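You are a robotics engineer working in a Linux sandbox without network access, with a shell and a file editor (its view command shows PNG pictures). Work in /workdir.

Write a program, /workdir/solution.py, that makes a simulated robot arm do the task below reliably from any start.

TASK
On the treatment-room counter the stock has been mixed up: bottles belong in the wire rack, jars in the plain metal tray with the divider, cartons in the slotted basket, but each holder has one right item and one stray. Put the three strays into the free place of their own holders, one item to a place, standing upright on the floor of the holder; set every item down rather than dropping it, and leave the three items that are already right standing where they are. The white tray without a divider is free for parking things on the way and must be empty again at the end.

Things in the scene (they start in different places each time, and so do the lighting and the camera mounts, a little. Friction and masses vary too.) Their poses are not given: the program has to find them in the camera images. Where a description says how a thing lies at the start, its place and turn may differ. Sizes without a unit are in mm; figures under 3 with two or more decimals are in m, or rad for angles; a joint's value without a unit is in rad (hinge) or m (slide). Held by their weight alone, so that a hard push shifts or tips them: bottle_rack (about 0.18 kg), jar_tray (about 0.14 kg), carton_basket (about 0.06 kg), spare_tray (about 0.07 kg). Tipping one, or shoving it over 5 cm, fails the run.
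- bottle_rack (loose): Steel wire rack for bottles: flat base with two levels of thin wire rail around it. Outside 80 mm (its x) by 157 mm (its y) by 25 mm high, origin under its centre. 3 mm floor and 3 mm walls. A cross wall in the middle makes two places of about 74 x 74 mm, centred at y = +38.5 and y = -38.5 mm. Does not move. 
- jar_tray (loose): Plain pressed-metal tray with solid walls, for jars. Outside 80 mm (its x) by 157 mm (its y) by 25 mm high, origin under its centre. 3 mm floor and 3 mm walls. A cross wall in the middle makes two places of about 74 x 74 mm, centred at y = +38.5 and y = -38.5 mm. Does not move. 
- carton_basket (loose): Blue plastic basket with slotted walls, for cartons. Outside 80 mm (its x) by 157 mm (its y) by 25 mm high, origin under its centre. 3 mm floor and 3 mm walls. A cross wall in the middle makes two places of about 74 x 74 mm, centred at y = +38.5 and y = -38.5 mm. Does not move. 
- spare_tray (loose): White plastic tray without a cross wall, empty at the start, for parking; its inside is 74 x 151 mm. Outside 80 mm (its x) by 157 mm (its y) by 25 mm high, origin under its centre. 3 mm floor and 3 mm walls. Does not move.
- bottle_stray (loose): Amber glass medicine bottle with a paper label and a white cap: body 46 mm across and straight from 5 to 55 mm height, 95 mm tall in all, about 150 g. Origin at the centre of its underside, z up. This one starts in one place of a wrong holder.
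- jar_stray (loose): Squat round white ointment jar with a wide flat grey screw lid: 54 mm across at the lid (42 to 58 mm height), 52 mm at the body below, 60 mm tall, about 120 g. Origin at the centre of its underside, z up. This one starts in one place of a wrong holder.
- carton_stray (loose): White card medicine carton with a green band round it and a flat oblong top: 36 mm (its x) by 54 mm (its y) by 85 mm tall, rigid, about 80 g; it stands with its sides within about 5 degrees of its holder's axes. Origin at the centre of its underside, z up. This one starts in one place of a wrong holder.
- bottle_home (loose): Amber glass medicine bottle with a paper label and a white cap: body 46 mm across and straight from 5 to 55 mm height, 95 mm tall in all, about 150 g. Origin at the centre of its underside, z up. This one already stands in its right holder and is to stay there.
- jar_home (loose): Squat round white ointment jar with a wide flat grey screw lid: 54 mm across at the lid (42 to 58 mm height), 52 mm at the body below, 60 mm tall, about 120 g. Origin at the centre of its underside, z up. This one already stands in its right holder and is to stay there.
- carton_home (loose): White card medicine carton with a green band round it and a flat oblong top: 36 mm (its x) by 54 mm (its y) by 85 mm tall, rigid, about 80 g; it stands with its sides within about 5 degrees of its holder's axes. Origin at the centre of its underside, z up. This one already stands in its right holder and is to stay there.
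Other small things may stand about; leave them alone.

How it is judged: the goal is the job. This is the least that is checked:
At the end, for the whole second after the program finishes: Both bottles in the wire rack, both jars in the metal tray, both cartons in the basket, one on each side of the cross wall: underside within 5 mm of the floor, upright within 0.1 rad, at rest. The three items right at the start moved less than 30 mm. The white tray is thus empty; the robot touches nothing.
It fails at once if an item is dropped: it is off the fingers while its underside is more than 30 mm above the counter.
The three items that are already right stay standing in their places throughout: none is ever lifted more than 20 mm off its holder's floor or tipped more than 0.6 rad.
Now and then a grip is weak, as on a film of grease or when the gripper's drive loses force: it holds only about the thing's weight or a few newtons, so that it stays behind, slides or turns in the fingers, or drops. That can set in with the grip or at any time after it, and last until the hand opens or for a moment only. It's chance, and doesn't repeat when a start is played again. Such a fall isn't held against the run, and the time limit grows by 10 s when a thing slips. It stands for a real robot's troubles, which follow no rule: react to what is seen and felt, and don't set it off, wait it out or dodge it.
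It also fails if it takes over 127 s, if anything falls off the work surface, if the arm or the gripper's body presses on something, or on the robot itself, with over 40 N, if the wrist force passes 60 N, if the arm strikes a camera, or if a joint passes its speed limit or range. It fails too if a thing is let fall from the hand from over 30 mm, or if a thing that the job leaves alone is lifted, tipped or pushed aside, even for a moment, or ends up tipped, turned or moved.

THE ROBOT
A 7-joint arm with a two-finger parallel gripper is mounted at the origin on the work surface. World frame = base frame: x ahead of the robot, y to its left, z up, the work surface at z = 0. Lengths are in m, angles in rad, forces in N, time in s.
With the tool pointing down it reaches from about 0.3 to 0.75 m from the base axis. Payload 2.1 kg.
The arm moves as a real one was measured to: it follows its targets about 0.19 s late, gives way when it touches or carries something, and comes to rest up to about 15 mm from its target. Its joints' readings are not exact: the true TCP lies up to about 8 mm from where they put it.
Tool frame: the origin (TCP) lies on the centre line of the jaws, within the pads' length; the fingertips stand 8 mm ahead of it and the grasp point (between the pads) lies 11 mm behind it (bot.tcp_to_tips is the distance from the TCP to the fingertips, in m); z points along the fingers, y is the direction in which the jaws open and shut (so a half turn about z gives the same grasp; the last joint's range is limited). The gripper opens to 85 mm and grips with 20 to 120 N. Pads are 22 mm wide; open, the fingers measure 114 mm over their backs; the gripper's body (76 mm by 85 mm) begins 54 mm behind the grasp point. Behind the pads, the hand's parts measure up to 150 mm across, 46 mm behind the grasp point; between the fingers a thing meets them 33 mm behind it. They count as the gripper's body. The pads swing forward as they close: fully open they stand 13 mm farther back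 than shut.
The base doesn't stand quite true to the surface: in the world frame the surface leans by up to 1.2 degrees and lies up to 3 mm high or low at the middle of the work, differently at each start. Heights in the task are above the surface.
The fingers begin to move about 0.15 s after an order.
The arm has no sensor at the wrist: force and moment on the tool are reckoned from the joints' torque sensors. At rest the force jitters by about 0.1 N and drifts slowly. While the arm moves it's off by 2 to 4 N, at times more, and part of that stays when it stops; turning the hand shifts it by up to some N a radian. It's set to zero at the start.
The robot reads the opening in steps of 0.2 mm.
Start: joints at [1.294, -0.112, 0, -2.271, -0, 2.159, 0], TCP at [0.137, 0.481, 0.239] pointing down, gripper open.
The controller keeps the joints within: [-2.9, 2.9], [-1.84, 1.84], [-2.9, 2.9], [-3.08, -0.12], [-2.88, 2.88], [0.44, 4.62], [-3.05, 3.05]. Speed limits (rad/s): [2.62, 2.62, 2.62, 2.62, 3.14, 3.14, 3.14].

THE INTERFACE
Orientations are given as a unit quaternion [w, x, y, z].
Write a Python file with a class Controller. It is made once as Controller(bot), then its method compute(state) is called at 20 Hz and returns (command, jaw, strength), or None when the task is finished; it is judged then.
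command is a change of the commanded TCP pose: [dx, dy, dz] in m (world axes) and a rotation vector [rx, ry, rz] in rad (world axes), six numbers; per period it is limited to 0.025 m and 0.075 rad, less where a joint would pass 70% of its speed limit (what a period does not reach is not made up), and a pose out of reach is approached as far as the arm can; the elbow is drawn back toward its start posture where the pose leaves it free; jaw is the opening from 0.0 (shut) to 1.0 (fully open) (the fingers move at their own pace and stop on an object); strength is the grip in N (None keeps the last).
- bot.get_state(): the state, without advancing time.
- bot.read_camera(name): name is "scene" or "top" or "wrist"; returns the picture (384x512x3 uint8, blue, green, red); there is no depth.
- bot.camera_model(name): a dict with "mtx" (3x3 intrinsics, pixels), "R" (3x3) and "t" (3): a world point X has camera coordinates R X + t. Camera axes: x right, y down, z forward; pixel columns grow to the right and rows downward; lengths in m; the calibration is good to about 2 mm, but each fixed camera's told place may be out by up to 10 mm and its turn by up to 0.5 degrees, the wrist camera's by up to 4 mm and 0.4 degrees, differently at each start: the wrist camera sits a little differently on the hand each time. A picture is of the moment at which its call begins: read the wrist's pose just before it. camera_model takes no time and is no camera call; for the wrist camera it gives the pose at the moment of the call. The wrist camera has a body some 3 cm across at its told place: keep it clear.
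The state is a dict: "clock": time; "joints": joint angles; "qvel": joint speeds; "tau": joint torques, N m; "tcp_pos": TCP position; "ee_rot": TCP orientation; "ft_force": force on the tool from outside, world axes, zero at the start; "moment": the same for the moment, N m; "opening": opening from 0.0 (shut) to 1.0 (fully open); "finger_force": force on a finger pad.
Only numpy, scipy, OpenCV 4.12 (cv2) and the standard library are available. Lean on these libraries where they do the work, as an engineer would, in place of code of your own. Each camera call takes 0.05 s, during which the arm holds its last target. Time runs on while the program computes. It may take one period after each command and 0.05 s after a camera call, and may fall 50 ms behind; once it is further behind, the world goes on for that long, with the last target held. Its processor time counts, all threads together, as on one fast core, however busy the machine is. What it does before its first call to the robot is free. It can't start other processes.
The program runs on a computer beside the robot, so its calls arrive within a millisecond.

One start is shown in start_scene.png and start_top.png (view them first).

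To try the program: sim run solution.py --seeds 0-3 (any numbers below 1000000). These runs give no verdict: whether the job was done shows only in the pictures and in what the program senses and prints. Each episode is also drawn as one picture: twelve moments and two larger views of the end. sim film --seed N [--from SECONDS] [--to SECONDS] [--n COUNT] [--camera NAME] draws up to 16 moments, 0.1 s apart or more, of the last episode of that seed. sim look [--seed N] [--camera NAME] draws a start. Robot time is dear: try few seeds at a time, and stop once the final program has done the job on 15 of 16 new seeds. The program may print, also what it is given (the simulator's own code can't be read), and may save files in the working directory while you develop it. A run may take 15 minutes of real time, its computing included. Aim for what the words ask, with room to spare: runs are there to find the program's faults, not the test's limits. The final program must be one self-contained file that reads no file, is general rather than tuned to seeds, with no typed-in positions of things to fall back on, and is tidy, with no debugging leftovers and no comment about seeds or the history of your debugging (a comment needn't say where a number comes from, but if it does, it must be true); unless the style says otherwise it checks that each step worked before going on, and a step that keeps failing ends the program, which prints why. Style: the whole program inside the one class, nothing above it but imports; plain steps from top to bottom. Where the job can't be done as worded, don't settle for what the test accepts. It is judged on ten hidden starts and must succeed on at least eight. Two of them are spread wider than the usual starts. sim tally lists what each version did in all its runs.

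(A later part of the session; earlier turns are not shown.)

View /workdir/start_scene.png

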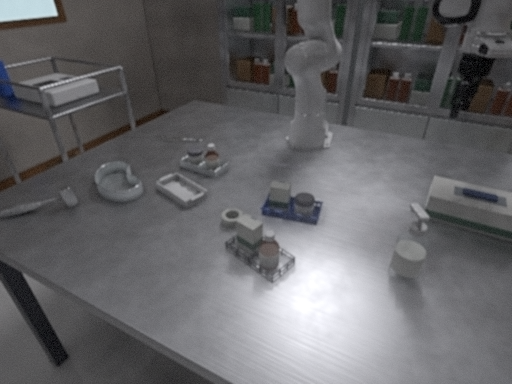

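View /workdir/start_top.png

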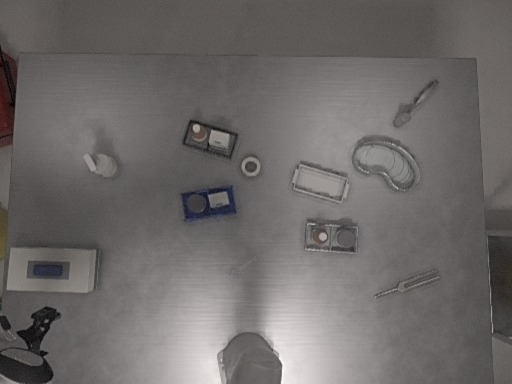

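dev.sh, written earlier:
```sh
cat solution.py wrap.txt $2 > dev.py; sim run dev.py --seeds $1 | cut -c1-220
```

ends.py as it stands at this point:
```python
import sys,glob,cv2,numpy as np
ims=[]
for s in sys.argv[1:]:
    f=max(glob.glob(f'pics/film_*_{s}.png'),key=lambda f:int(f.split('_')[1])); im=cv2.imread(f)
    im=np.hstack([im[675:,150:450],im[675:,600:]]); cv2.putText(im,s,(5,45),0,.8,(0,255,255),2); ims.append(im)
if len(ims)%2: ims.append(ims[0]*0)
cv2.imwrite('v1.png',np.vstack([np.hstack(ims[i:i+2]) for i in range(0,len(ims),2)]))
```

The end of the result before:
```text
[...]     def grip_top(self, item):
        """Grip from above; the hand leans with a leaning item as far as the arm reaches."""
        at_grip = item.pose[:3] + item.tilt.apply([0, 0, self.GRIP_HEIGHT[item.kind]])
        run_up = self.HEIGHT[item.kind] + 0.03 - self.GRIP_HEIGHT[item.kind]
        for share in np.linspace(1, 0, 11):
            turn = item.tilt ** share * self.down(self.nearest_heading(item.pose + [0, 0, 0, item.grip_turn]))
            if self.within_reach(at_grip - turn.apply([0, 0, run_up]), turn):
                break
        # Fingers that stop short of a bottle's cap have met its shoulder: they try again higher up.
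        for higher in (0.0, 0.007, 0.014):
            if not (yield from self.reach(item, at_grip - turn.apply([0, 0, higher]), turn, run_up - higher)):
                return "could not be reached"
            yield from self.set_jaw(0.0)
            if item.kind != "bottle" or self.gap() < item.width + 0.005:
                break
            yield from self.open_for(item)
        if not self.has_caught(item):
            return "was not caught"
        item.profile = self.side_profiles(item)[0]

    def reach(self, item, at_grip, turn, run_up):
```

```bash
cd /workdir; sed "s/        r=yield from super/        if item.kind=='bottle': item.pose=item.pose-[0,0,.012,0]\n        r=yield from super/" x.txt > x2.txt; bash dev.sh 117 x2.txt; sed -i 's/spot,al)/spot,False)/; s/spot,np.array(\[0,0,1.\]))/spot,True)/' flip.txt; bash dev.sh 27 flip.txt
```

```text
seed 117: ran (81.15 s, 3.05 s of it while the program computed)
  peaks (forces smoothed over 0.04 s; joint_speed as a share of its limit): {'wrist_N': 20.06, 'joint_speed': 0.43}
  printed:
    [[0.6124, 0.2852, 0.0065, 0.571], [0.4053, 0.2631, 0.006, -0.1076], [0.648, -0.0496, 0.0048, -0.0867], [0.5102, -0.2147, 0.0038, -0.0563]] [0.00149277 0.00503353]
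    jar 17.6 [ 0.502  -0.2506  0.0068 -0.0563] [ 0.5043 -0.2504  0.0487] 51.7 [-8.3  4.5 -1.2] None
    carton 32.8 [ 0.6472 -0.0068  0.0078 -0.1564] [ 0.6481 -0.007   0.0706] 34.9 [-2.1 -0.1  1.1] None
    35.6 s: the carton was held too weakly on lifting.
    carton 39.5 [ 0.6482 -0.0066  0.0081  2.9773] [ 0.6488 -0.0065  0.0706] 34.9 [-2.5 -1.9  1.5] None
    bottle 58.7 [ 0.3958  0.2217 -0.003  -0.1076] [0.3969 0.2223 0.0908] 21.0 [-0.9 -1.1  1.7] None
    jar 72.8 [0.6141 0.282  0.0095 0.571 ] [0.6146 0.2823 0.0514] 51.9 [-2.3  0.8 -1.5] None
    Done at 79.8 s: every item stands in its own holder.
    data/r_2949106.pkl
seed 117 drawn, picture: /workdir/pics/film_66_117.png
1 run
seed 27: ran (101.37 s, 7.08 s of it while the program computed)
  peaks (forces smoothed over 0.04 s; joint_speed as a share of its limit): {'wrist_N': 7.03, 'joint_speed': 0.56}
  printed:
    FLIPPED 56.5583
    3.141592653589793
    None
    0.0
    Stopped at 99.5 s: test over.
    data/r_2959694.pkl
seed 27 drawn, picture: /workdir/pics/film_67_27.png
1 run
```

```bash
cd /workdir; awk 'length>120' solution.py; md5sum solution.py; sim run solution.py --seeds 130-135 | grep -v 'printed\|drawn' | sed 's/(forces.*limit)//'
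```

```text
040b8d712102f1848ce68ce92da4a576  solution.py
seed 130: ran (61.59 s, 3.09 s of it while the program computed)
  peaks : {'wrist_N': 9.5, 'joint_speed': 0.34}
    Done at 60.2 s: every item stands in its own holder.
seed 131: ran (78.14 s, 3.09 s of it while the program computed)
  peaks : {'wrist_N': 7.68, 'joint_speed': 0.41}
    Done at 76.8 s: every item stands in its own holder.
seed 132: ran (68.14 s, 3.09 s of it while the program computed)
  peaks : {'wrist_N': 8.95, 'joint_speed': 0.41}
    Done at 66.8 s: every item stands in its own holder.
seed 133: ran (68.58 s, 3.03 s of it while the program computed)
  peaks : {'wrist_N': 9.37, 'joint_speed': 0.4}
    Done at 67.2 s: every item stands in its own holder.
seed 134: ran (64.01 s, 2.91 s of it while the program computed)
  peaks : {'wrist_N': 8.59, 'joint_speed': 0.37}
    Done at 62.7 s: every item stands in its own holder.
seed 135: ran (68.73 s, 2.98 s of it while the program computed)
  peaks : {'wrist_N': 7.91, 'joint_speed': 0.37}
    Done at 67.4 s: every item stands in its own holder.
6 run
```

```bash
cd /workdir; sim run solution.py --seeds 136-140 | grep -v 'printed\|drawn' | sed 's/(forces.*limit)//'
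```

```text
seed 136: ran (76.07 s, 3.02 s of it while the program computed)
  peaks : {'wrist_N': 10.2, 'joint_speed': 0.46}
    Done at 74.7 s: every item stands in its own holder.
seed 137: ran (73.33 s, 3.23 s of it while the program computed)
  peaks : {'wrist_N': 9.11, 'joint_speed': 0.4}
    Done at 72.0 s: every item stands in its own holder.
seed 138: ran (78.71 s, 3.16 s of it while the program computed)
  peaks : {'wrist_N': 7.7, 'joint_speed': 0.36}
    34.3 s: the carton was held too weakly on lifting.
    52.1 s: the bottle was held too weakly on lifting.
    Done at 77.4 s: every item stands in its own holder.
seed 139: ran (66.21 s, 3.06 s of it while the program computed)
  peaks : {'wrist_N': 8.1, 'joint_speed': 0.41}
    Done at 64.9 s: every item stands in its own holder.
seed 140: ran (73.67 s, 3.02 s of it while the program computed)
  peaks : {'wrist_N': 6.75, 'joint_speed': 0.38}
    Done at 72.3 s: every item stands in its own holder.
5 run
```

```bash
cd /workdir; sim run solution.py --seeds 141-145 | grep -v 'printed\|drawn' | sed 's/(forces.*limit)//'
cat > ends2.py <<'E'
import sys,glob,cv2,numpy as np
ims=[]
for s in sys.argv[2:]:
    f=max(glob.glob(f'pics/film_*_{s}.png'),key=lambda f:int(f.split('_')[1])); im=cv2.imread(f)
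    sc=cv2.resize(im[520:655,950:1150],(400,270),interpolation=cv2.INTER_CUBIC)
    im=np.hstack([cv2.resize(im[675:,170:430],(156,270),interpolation=cv2.INTER_AREA),im[750:1020,710:1080],sc]); cv2.putText(im,s,(5,25),0,.8,(0,255,255),2); ims.append(im)
cv2.imwrite(sys.argv[1],np.vstack([np.hstack(ims[i:i+2]) for i in range(0,len(ims),2)]))
E
python3 ends2.py v1.png $(seq 130 137); python3 ends2.py v2.png $(seq 138 145)
```

View /workdir/v1.png

View /workdir/v2.png

```text
seed 141: ran (68.32 s, 3.02 s of it while the program computed)
  peaks : {'wrist_N': 8.89, 'joint_speed': 0.31}
    Done at 67.0 s: every item stands in its own holder.
seed 142: ran (65.78 s, 3.12 s of it while the program computed)
  peaks : {'wrist_N': 7.29, 'joint_speed': 0.4}
    Done at 64.4 s: every item stands in its own holder.
seed 143: ran (73.82 s, 3.02 s of it while the program computed)
  peaks : {'wrist_N': 8.66, 'joint_speed': 0.38}
    46.0 s: the bottle was held too weakly on lifting.
    Done at 72.5 s: every item stands in its own holder.
seed 144: ran (64.72 s, 3.12 s of it while the program computed)
  peaks : {'wrist_N': 9.06, 'joint_speed': 0.41}
    Done at 63.4 s: every item stands in its own holder.
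seed 145: ran (59.73 s, 2.88 s of it while the program computed)
  peaks : {'wrist_N': 8.65, 'joint_speed': 0.39}
    Done at 58.4 s: every item stands in its own holder.
5 run
```

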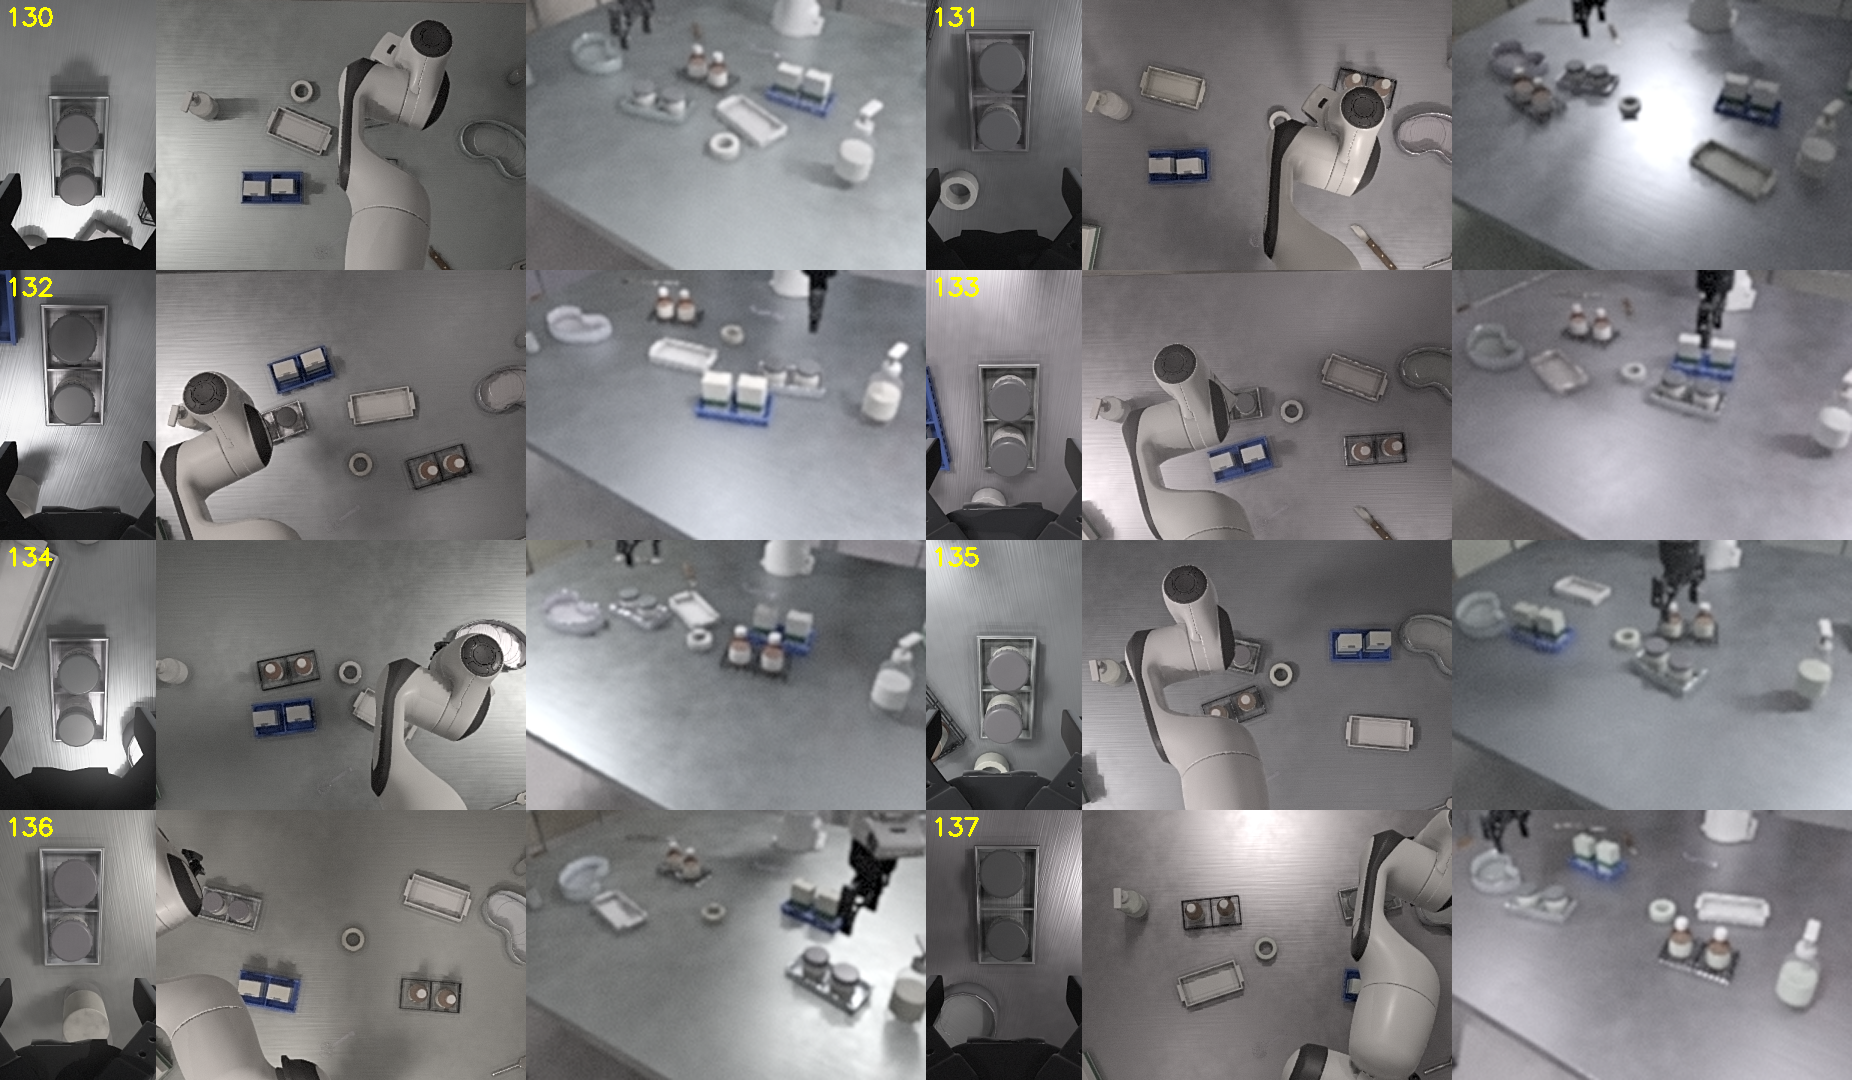

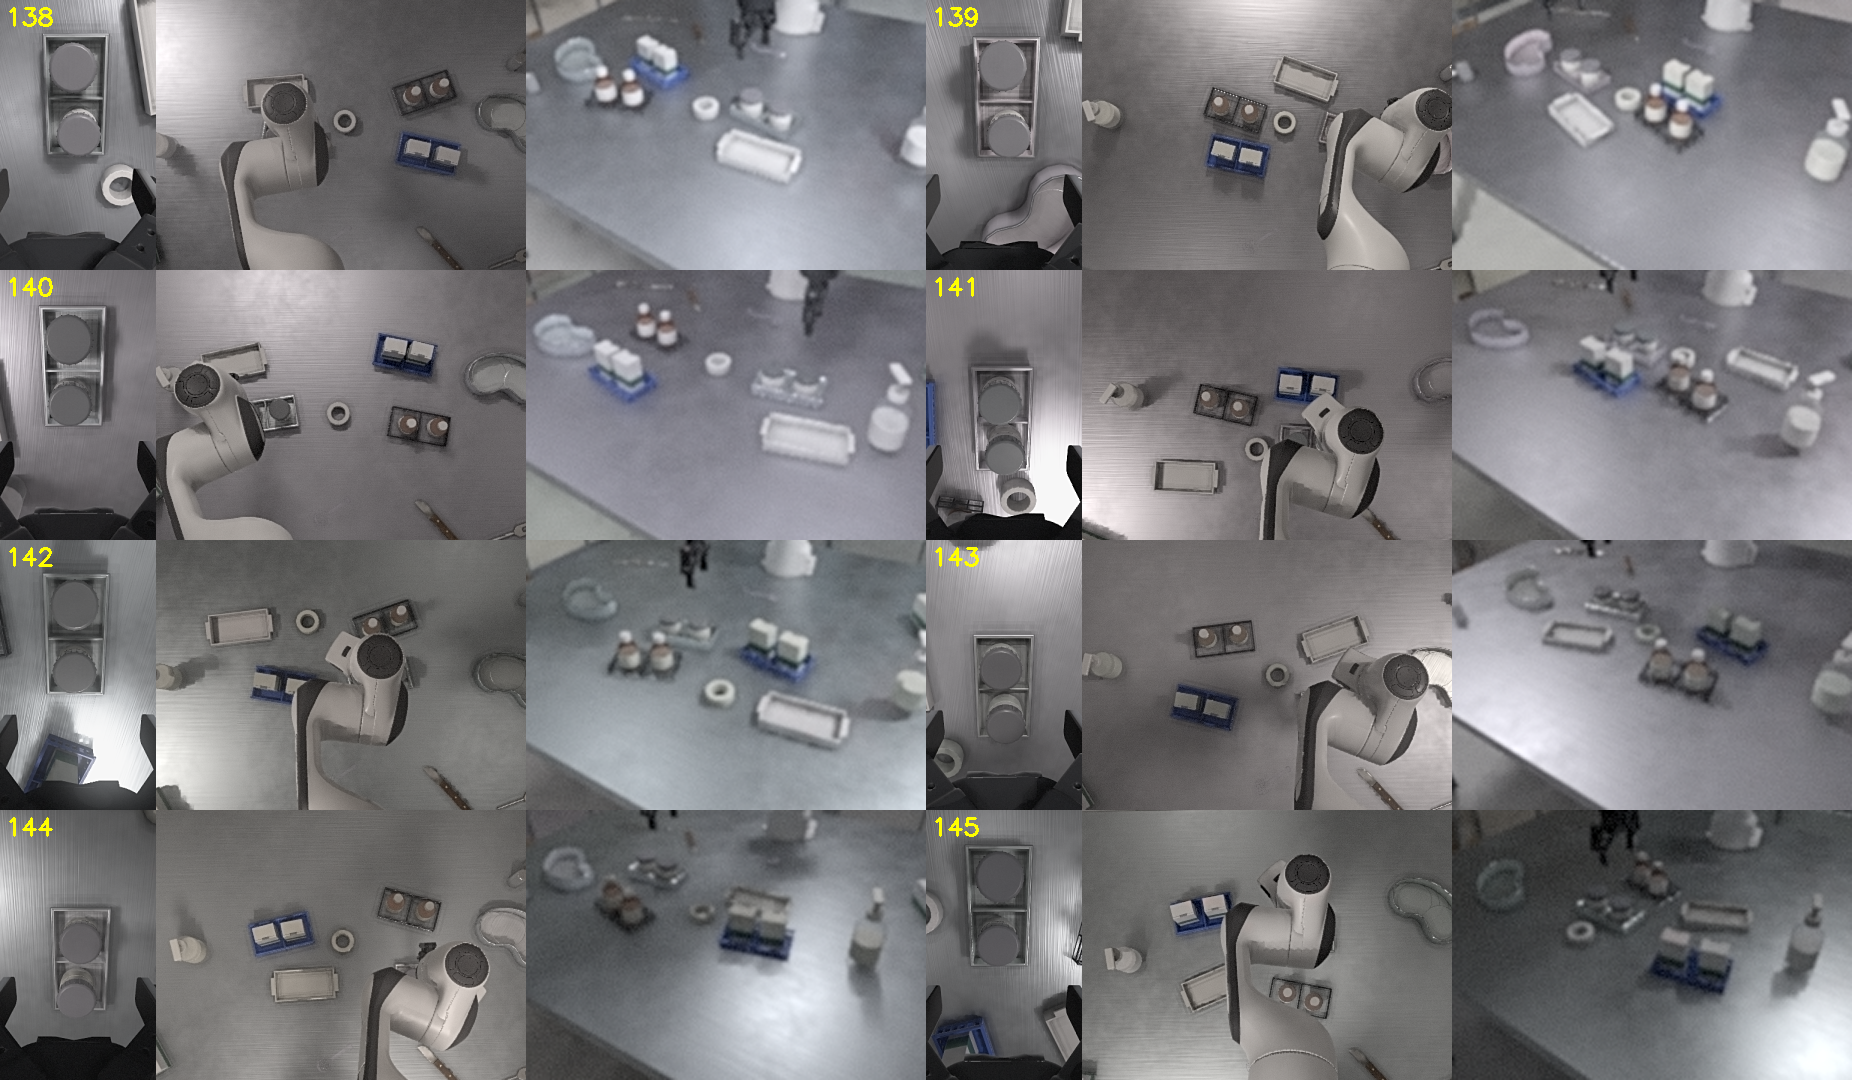

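```bash
cd /workdir; md5sum solution.py; wc -l solution.py; grep -n -i 'DEV$\|seed\|open(\|pickle' solution.py; grep -n '#' solution.py | grep -v -- '-----'; sim tally | tail -40
```

```text
040b8d712102f1848ce68ce92da4a576  solution.py
1057 solution.py
30:    # From the base to the shoulder, from the wrist to the TCP along and across the fingers,
31:    # and the greatest span from shoulder to wrist that is used.
35:    # Heights above the counter: of the TCP when looking, of an item's underside when carried.
39:    # Per kind of item: its size, and for its grip the TCP's height above its underside
40:    # and the width that the fingers read. A bottle is held by its cap.
46:    # For an item lying on its side: how far up its axis it is gripped, and the widths it may have there.
49:    # Corners (x, z) of an item's section, up its near side and over its top.
53:    # The least score of an outline's fit at which the item counts as seen.
55:    # Per kind of item that a holder is for: its name and the outline of its rim.
58:    # The plan of the counter that the top picture is resampled to.
220:    # Those that can go wrong return what went wrong, or None.
241:        # Fingers that stop short of a bottle's cap have met its shoulder: they try again higher up.
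471:        # Beside a neighbour a bottle is taken by its cap, for which the hand opens less widely.
481:        # A rim may stop the fingers a little short and still leave them enough to grip.
639:        # Near its ends the way need only draw away from the neighbours.
795:        # The holders stand as a group, so four rectangles far apart are less likely to be they.
1007:        # Refine the best starts by random steps. Things rest on the counter, and mostly stand or lie flat.
versions 1-10: 28 runs
version 11, dev.py: 1 runs, on seeds 26; peak wrist force 10 N, highest fall 0 mm, largest shift of a thing to be left alone 0 mm
version 12, dev.py: 1 runs, on seeds 27; peak wrist force 7 N, highest fall 0 mm, largest shift of a thing to be left alone 1 mm
version 13, dev.py: 6 runs, on seeds 30-35; peak wrist force 14 N, highest fall 97 mm, largest shift of a thing to be left alone 8 mm
version 14, dev.py: 3 runs, on seeds 25,30,33; peak wrist force 15 N, highest fall 87 mm, largest shift of a thing to be left alone 34 mm
version 15, dev.py: 3 runs, on seeds 30,36-37; peak wrist force 10 N, highest fall 89 mm, largest shift of a thing to be left alone 3 mm
version 16, solution.py: 10 runs, on seeds 100-109; peak wrist force 10 N, highest fall 0 mm, largest shift of a thing to be left alone 6 mm
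version 17, dev.py: 1 runs, on seeds 109; peak wrist force 9 N, highest fall 0 mm, largest shift of a thing to be left alone 1 mm
version 18, solution.py: 11 runs, on seeds 110-120; peak wrist force 11 N, highest fall 0 mm, largest shift of a thing to be left alone 6 mm
version 19, dev.py: 1 runs, on seeds 117; peak wrist force 10 N, highest fall 0 mm, largest shift of a thing to be left alone 0 mm
version 20, dev.py: 1 runs, on seeds 117; peak wrist force 20 N, highest fall 0 mm, largest shift of a thing to be left alone 1 mm
version 21, dev.py: 1 runs, on seeds 27; peak wrist force 7 N, highest fall 0 mm, largest shift of a thing to be left alone 1 mm
version 22, solution.py as it stands: 16 runs, on seeds 130-145; peak wrist force 10 N, highest fall 0 mm, largest shift of a thing to be left alone 5 mm
```

```bash
cd /workdir; sim tally --help; sim film --help; sim run --help
```

```text
usage: sim tally [-h] [program]

positional arguments:
  program

options:
  -h, --help  show this help message and exit
usage: sim film [-h] [--seed SEED] [--from START] [--to STOP] [--n N]
                [--camera CAMERA]

options:
  -h, --help       show this help message and exit
  --seed SEED
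  --from START
  --to STOP
  --n N
  --camera CAMERA
usage: sim run [-h] [--seeds SEEDS] [--film] program

positional arguments:
  program

options:
  -h, --help     show this help message and exit
  --seeds SEEDS
  --film
```

```bash
cd /workdir; for s in $(seq 130 145); do sim film --seed $s --n 2 --camera top; done | tail -3; python3 -c "
import cv2,glob
for f in sorted(glob.glob('pics/part_*_13[01].png')): print(f,cv2.imread(f).shape)"
```

```text
picture: /workdir/pics/part_19_143.png
picture: /workdir/pics/part_20_144.png
picture: /workdir/pics/part_21_145.png
pics/part_6_130.png (450, 1200, 3)
pics/part_7_131.png (450, 1200, 3)
```

```bash
cd /workdir; cat > df.py <<'E'
import cv2,glob,numpy as np
for name,seeds in (('v1.png',range(130,138)),('v2.png',range(138,146))):
    ims=[]
    for s in seeds:
        im=cv2.imread(glob.glob(f'pics/part_*_{s}.png')[-1]); a,b=(cv2.cvtColor(x,6) for x in (im[:,:600],im[:,600:]))
        o=cv2.resize(np.dstack([b,b,a])[70:300,70:520],None,fx=2,fy=2,interpolation=cv2.INTER_CUBIC); o=cv2.convertScaleAbs(o,alpha=1.5); cv2.putText(o,str(s),(5,25),0,.8,(0,255,255),2); ims.append(o)
    cv2.imwrite(name,np.vstack([np.hstack(ims[i:i+2]) for i in range(0,8,2)]))
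E
python3 df.py
```

View /workdir/v1.png

View /workdir/v2.png

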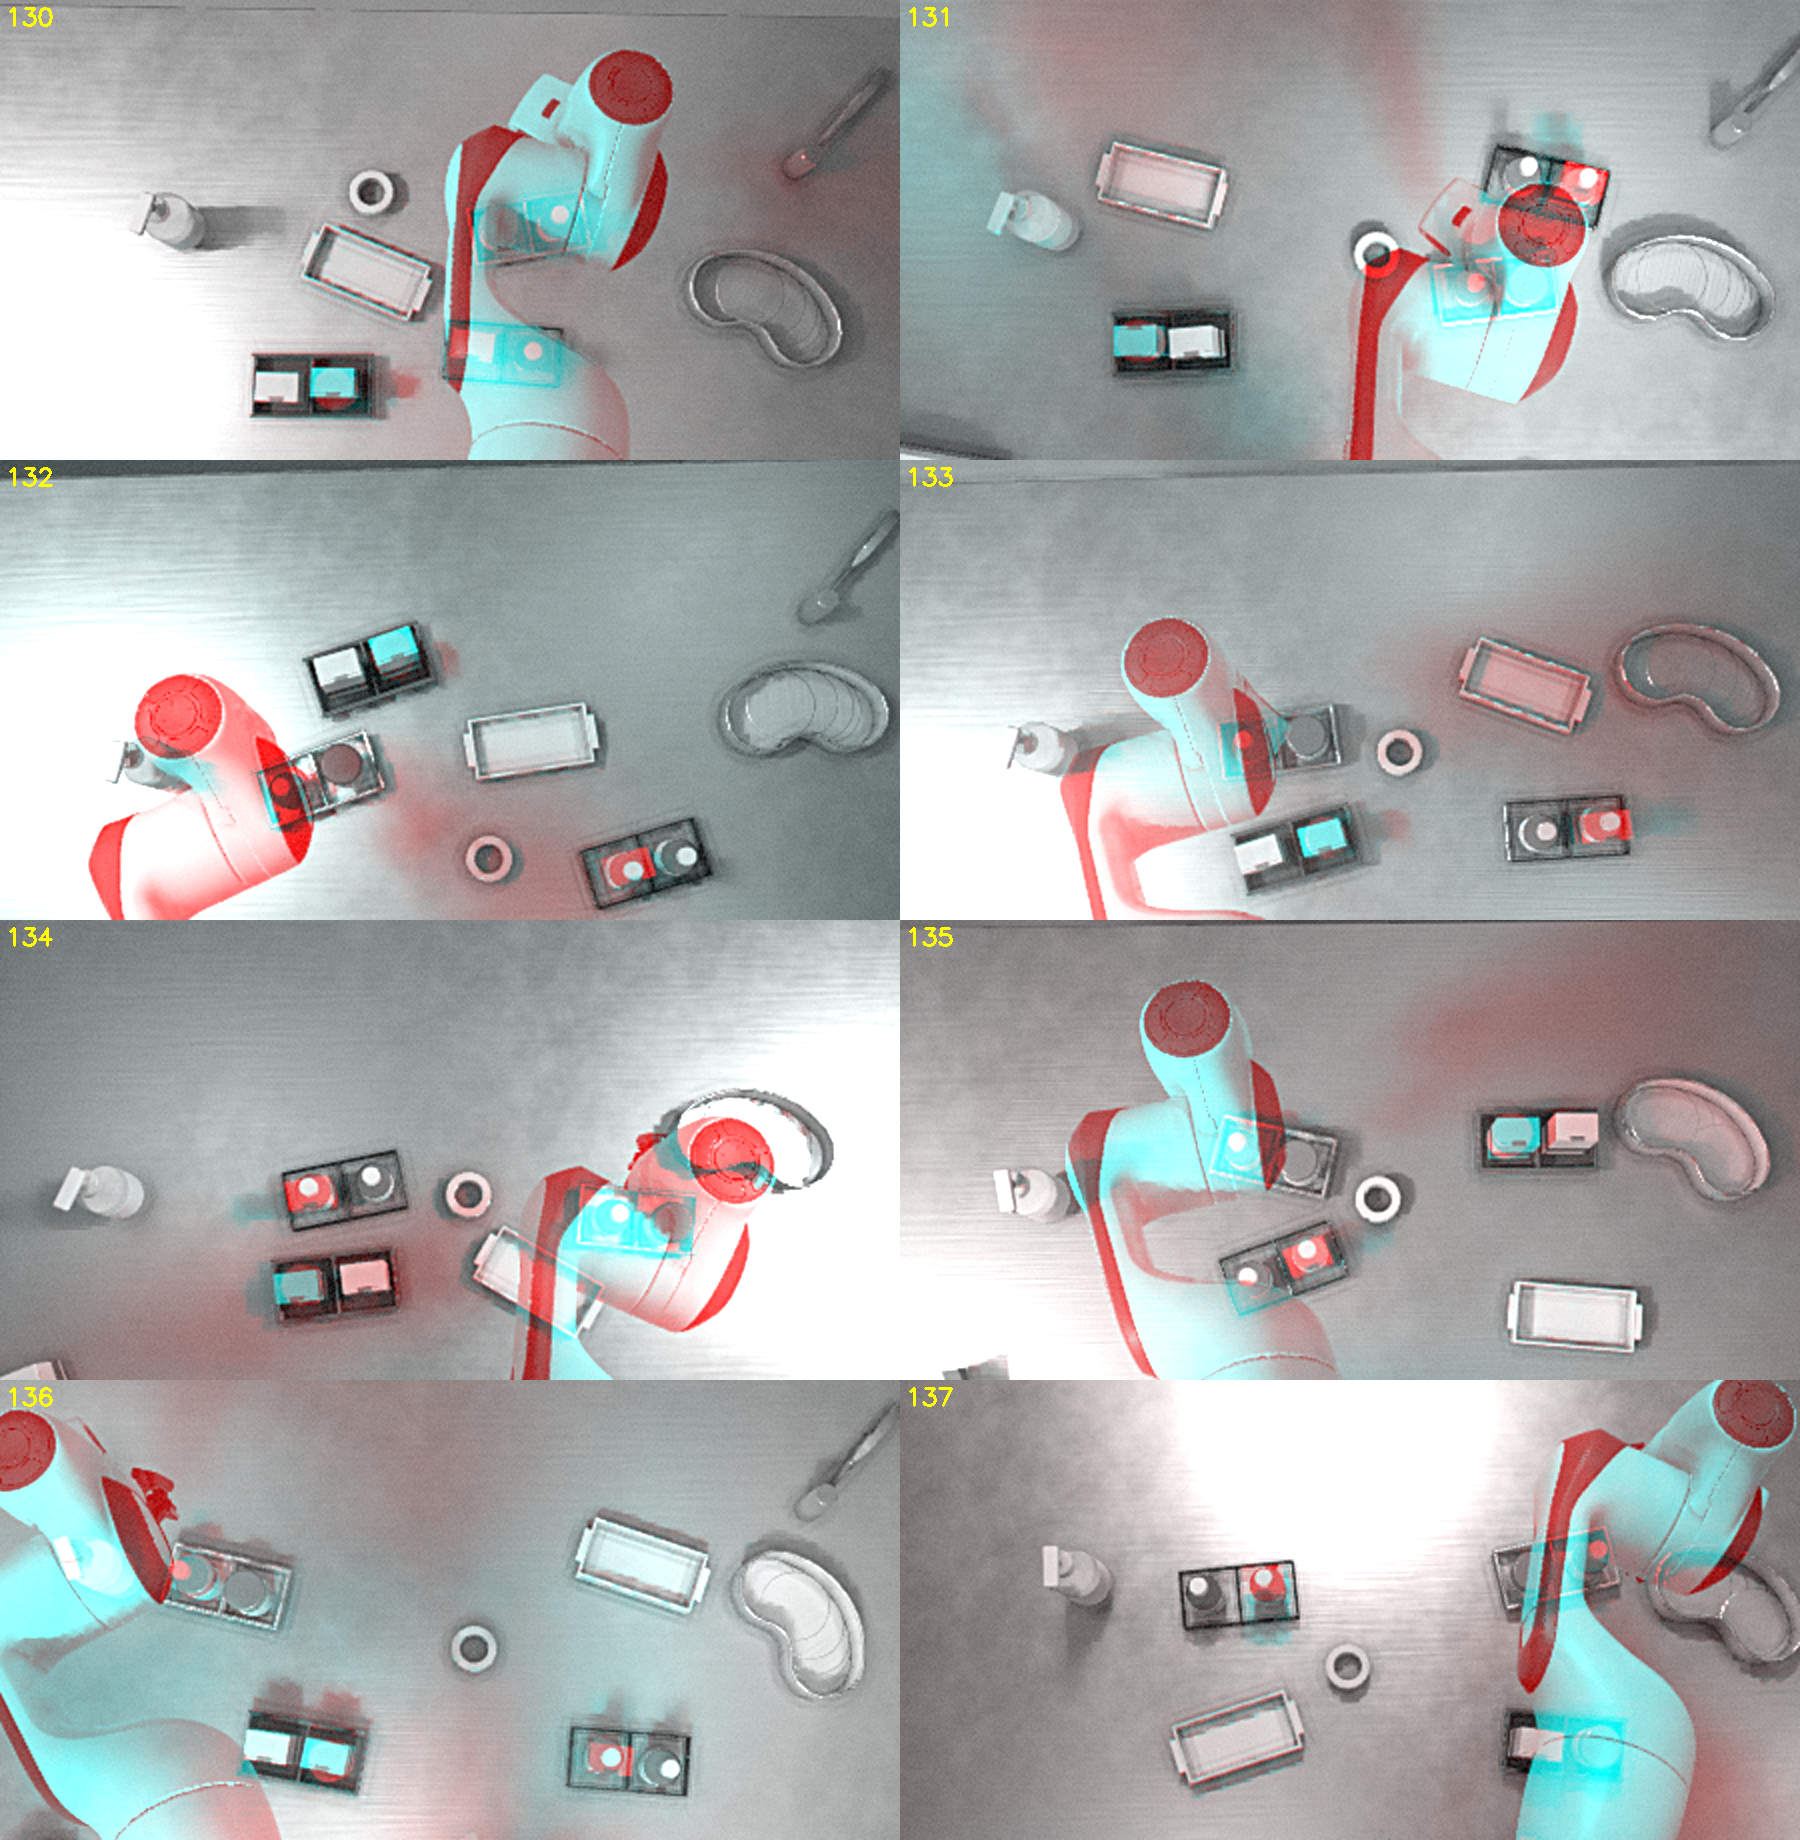

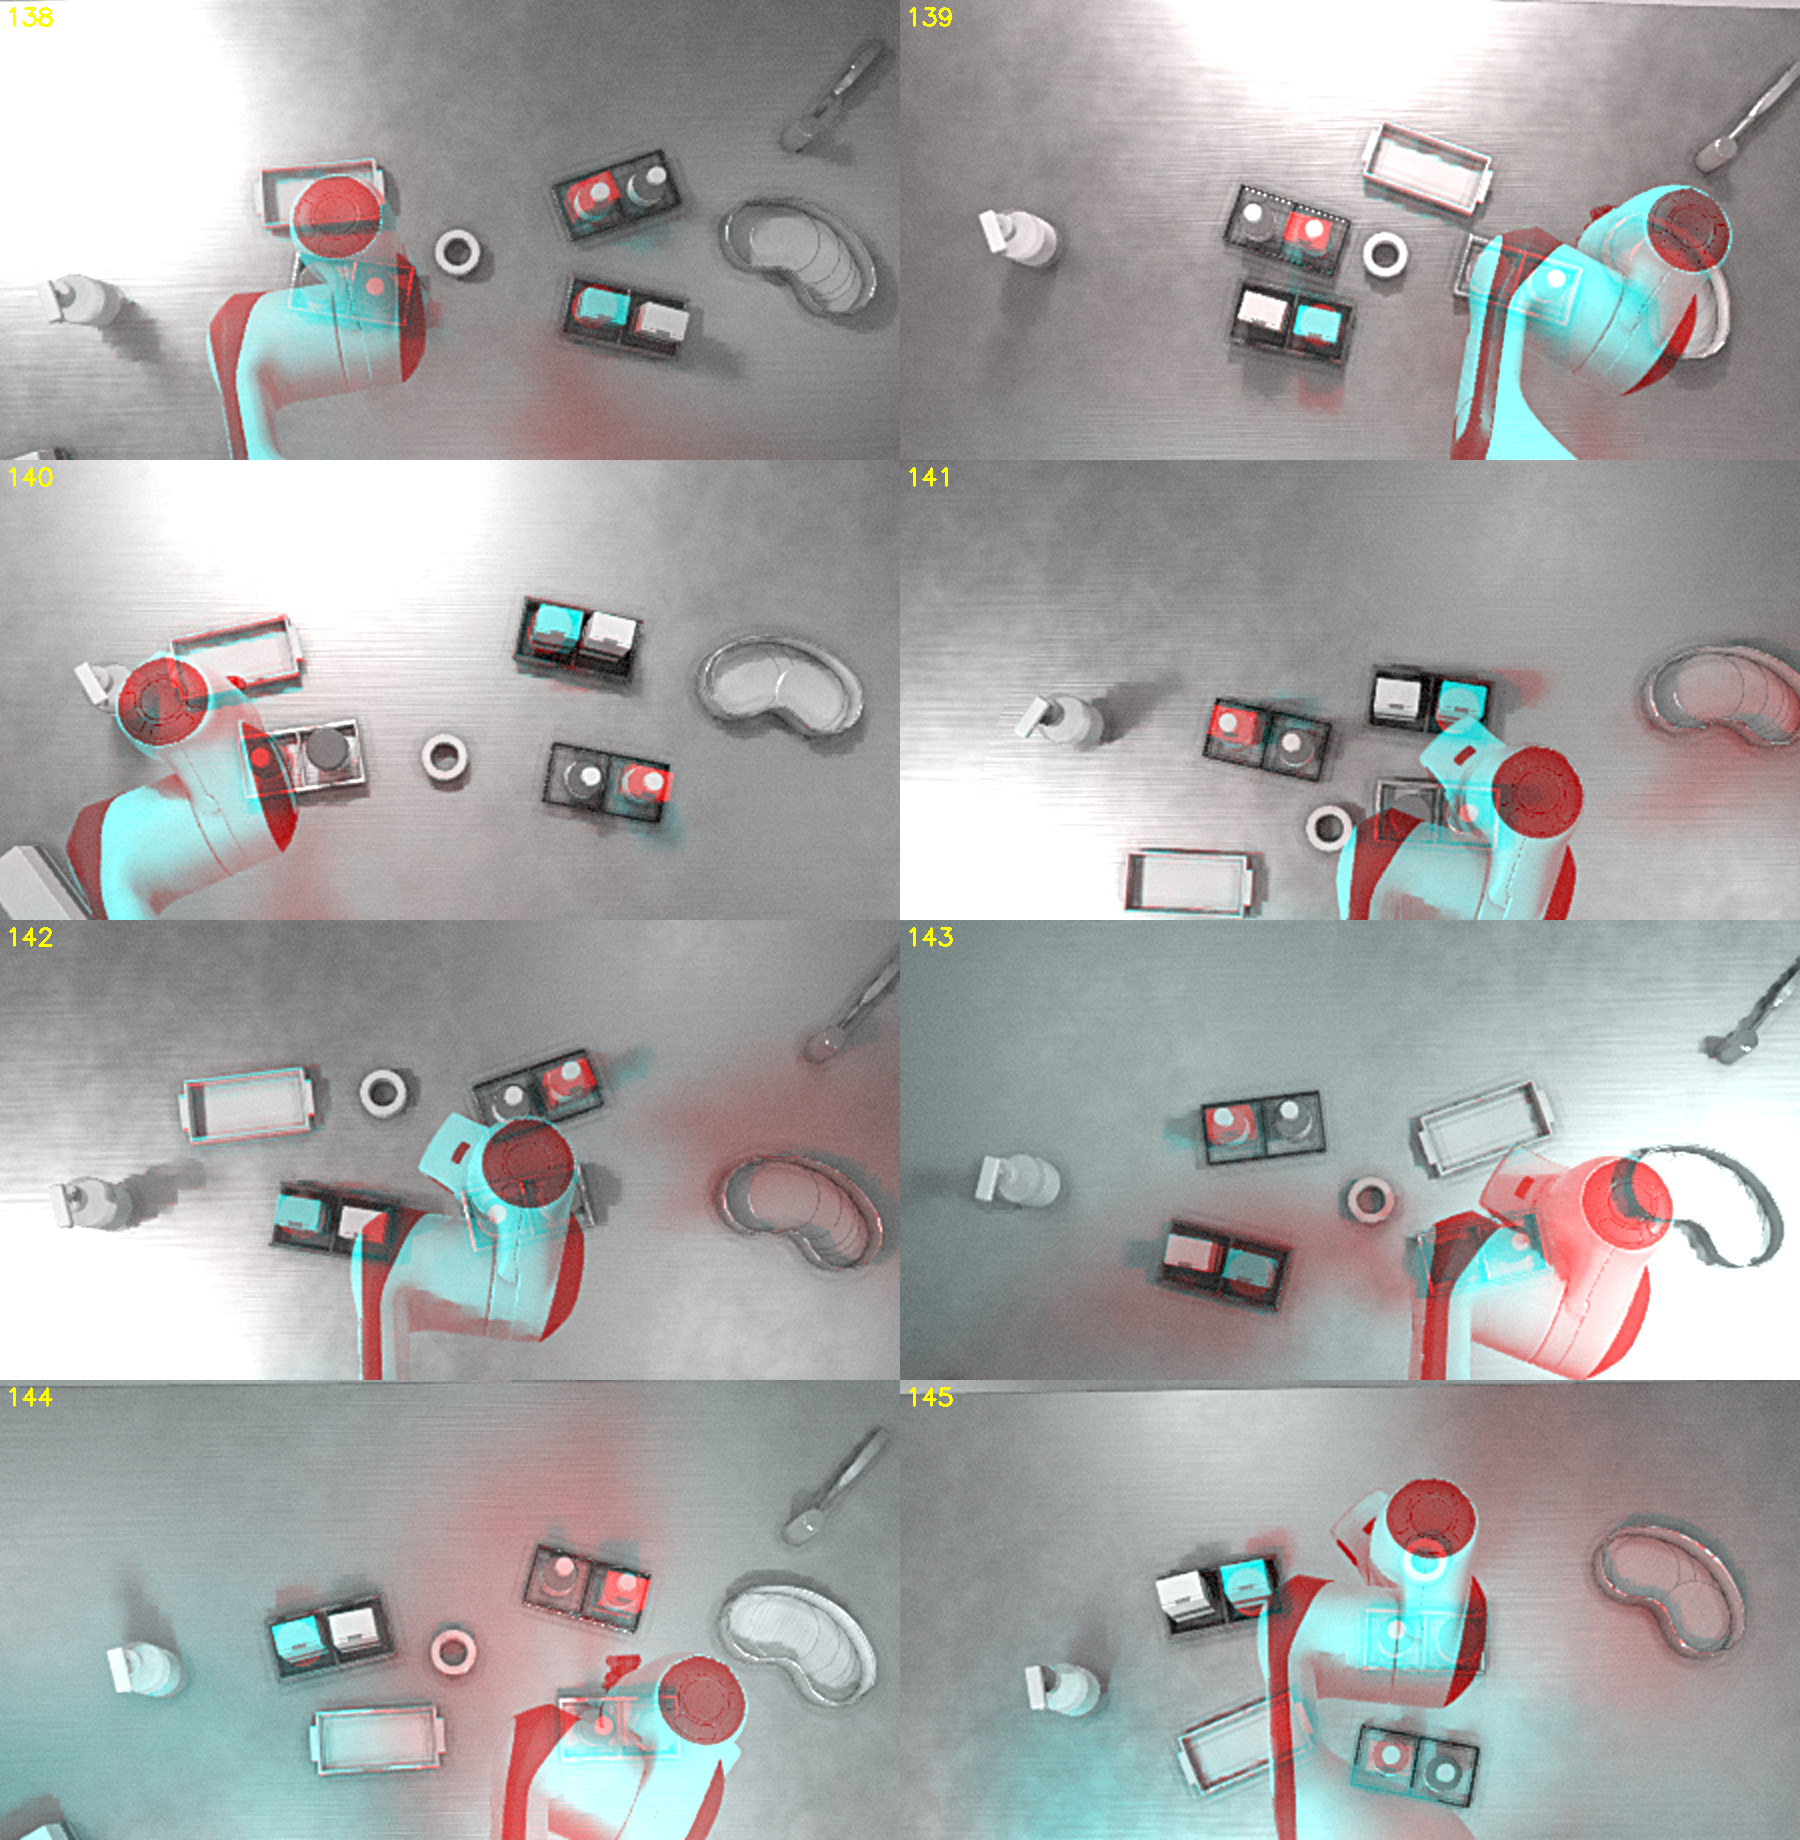

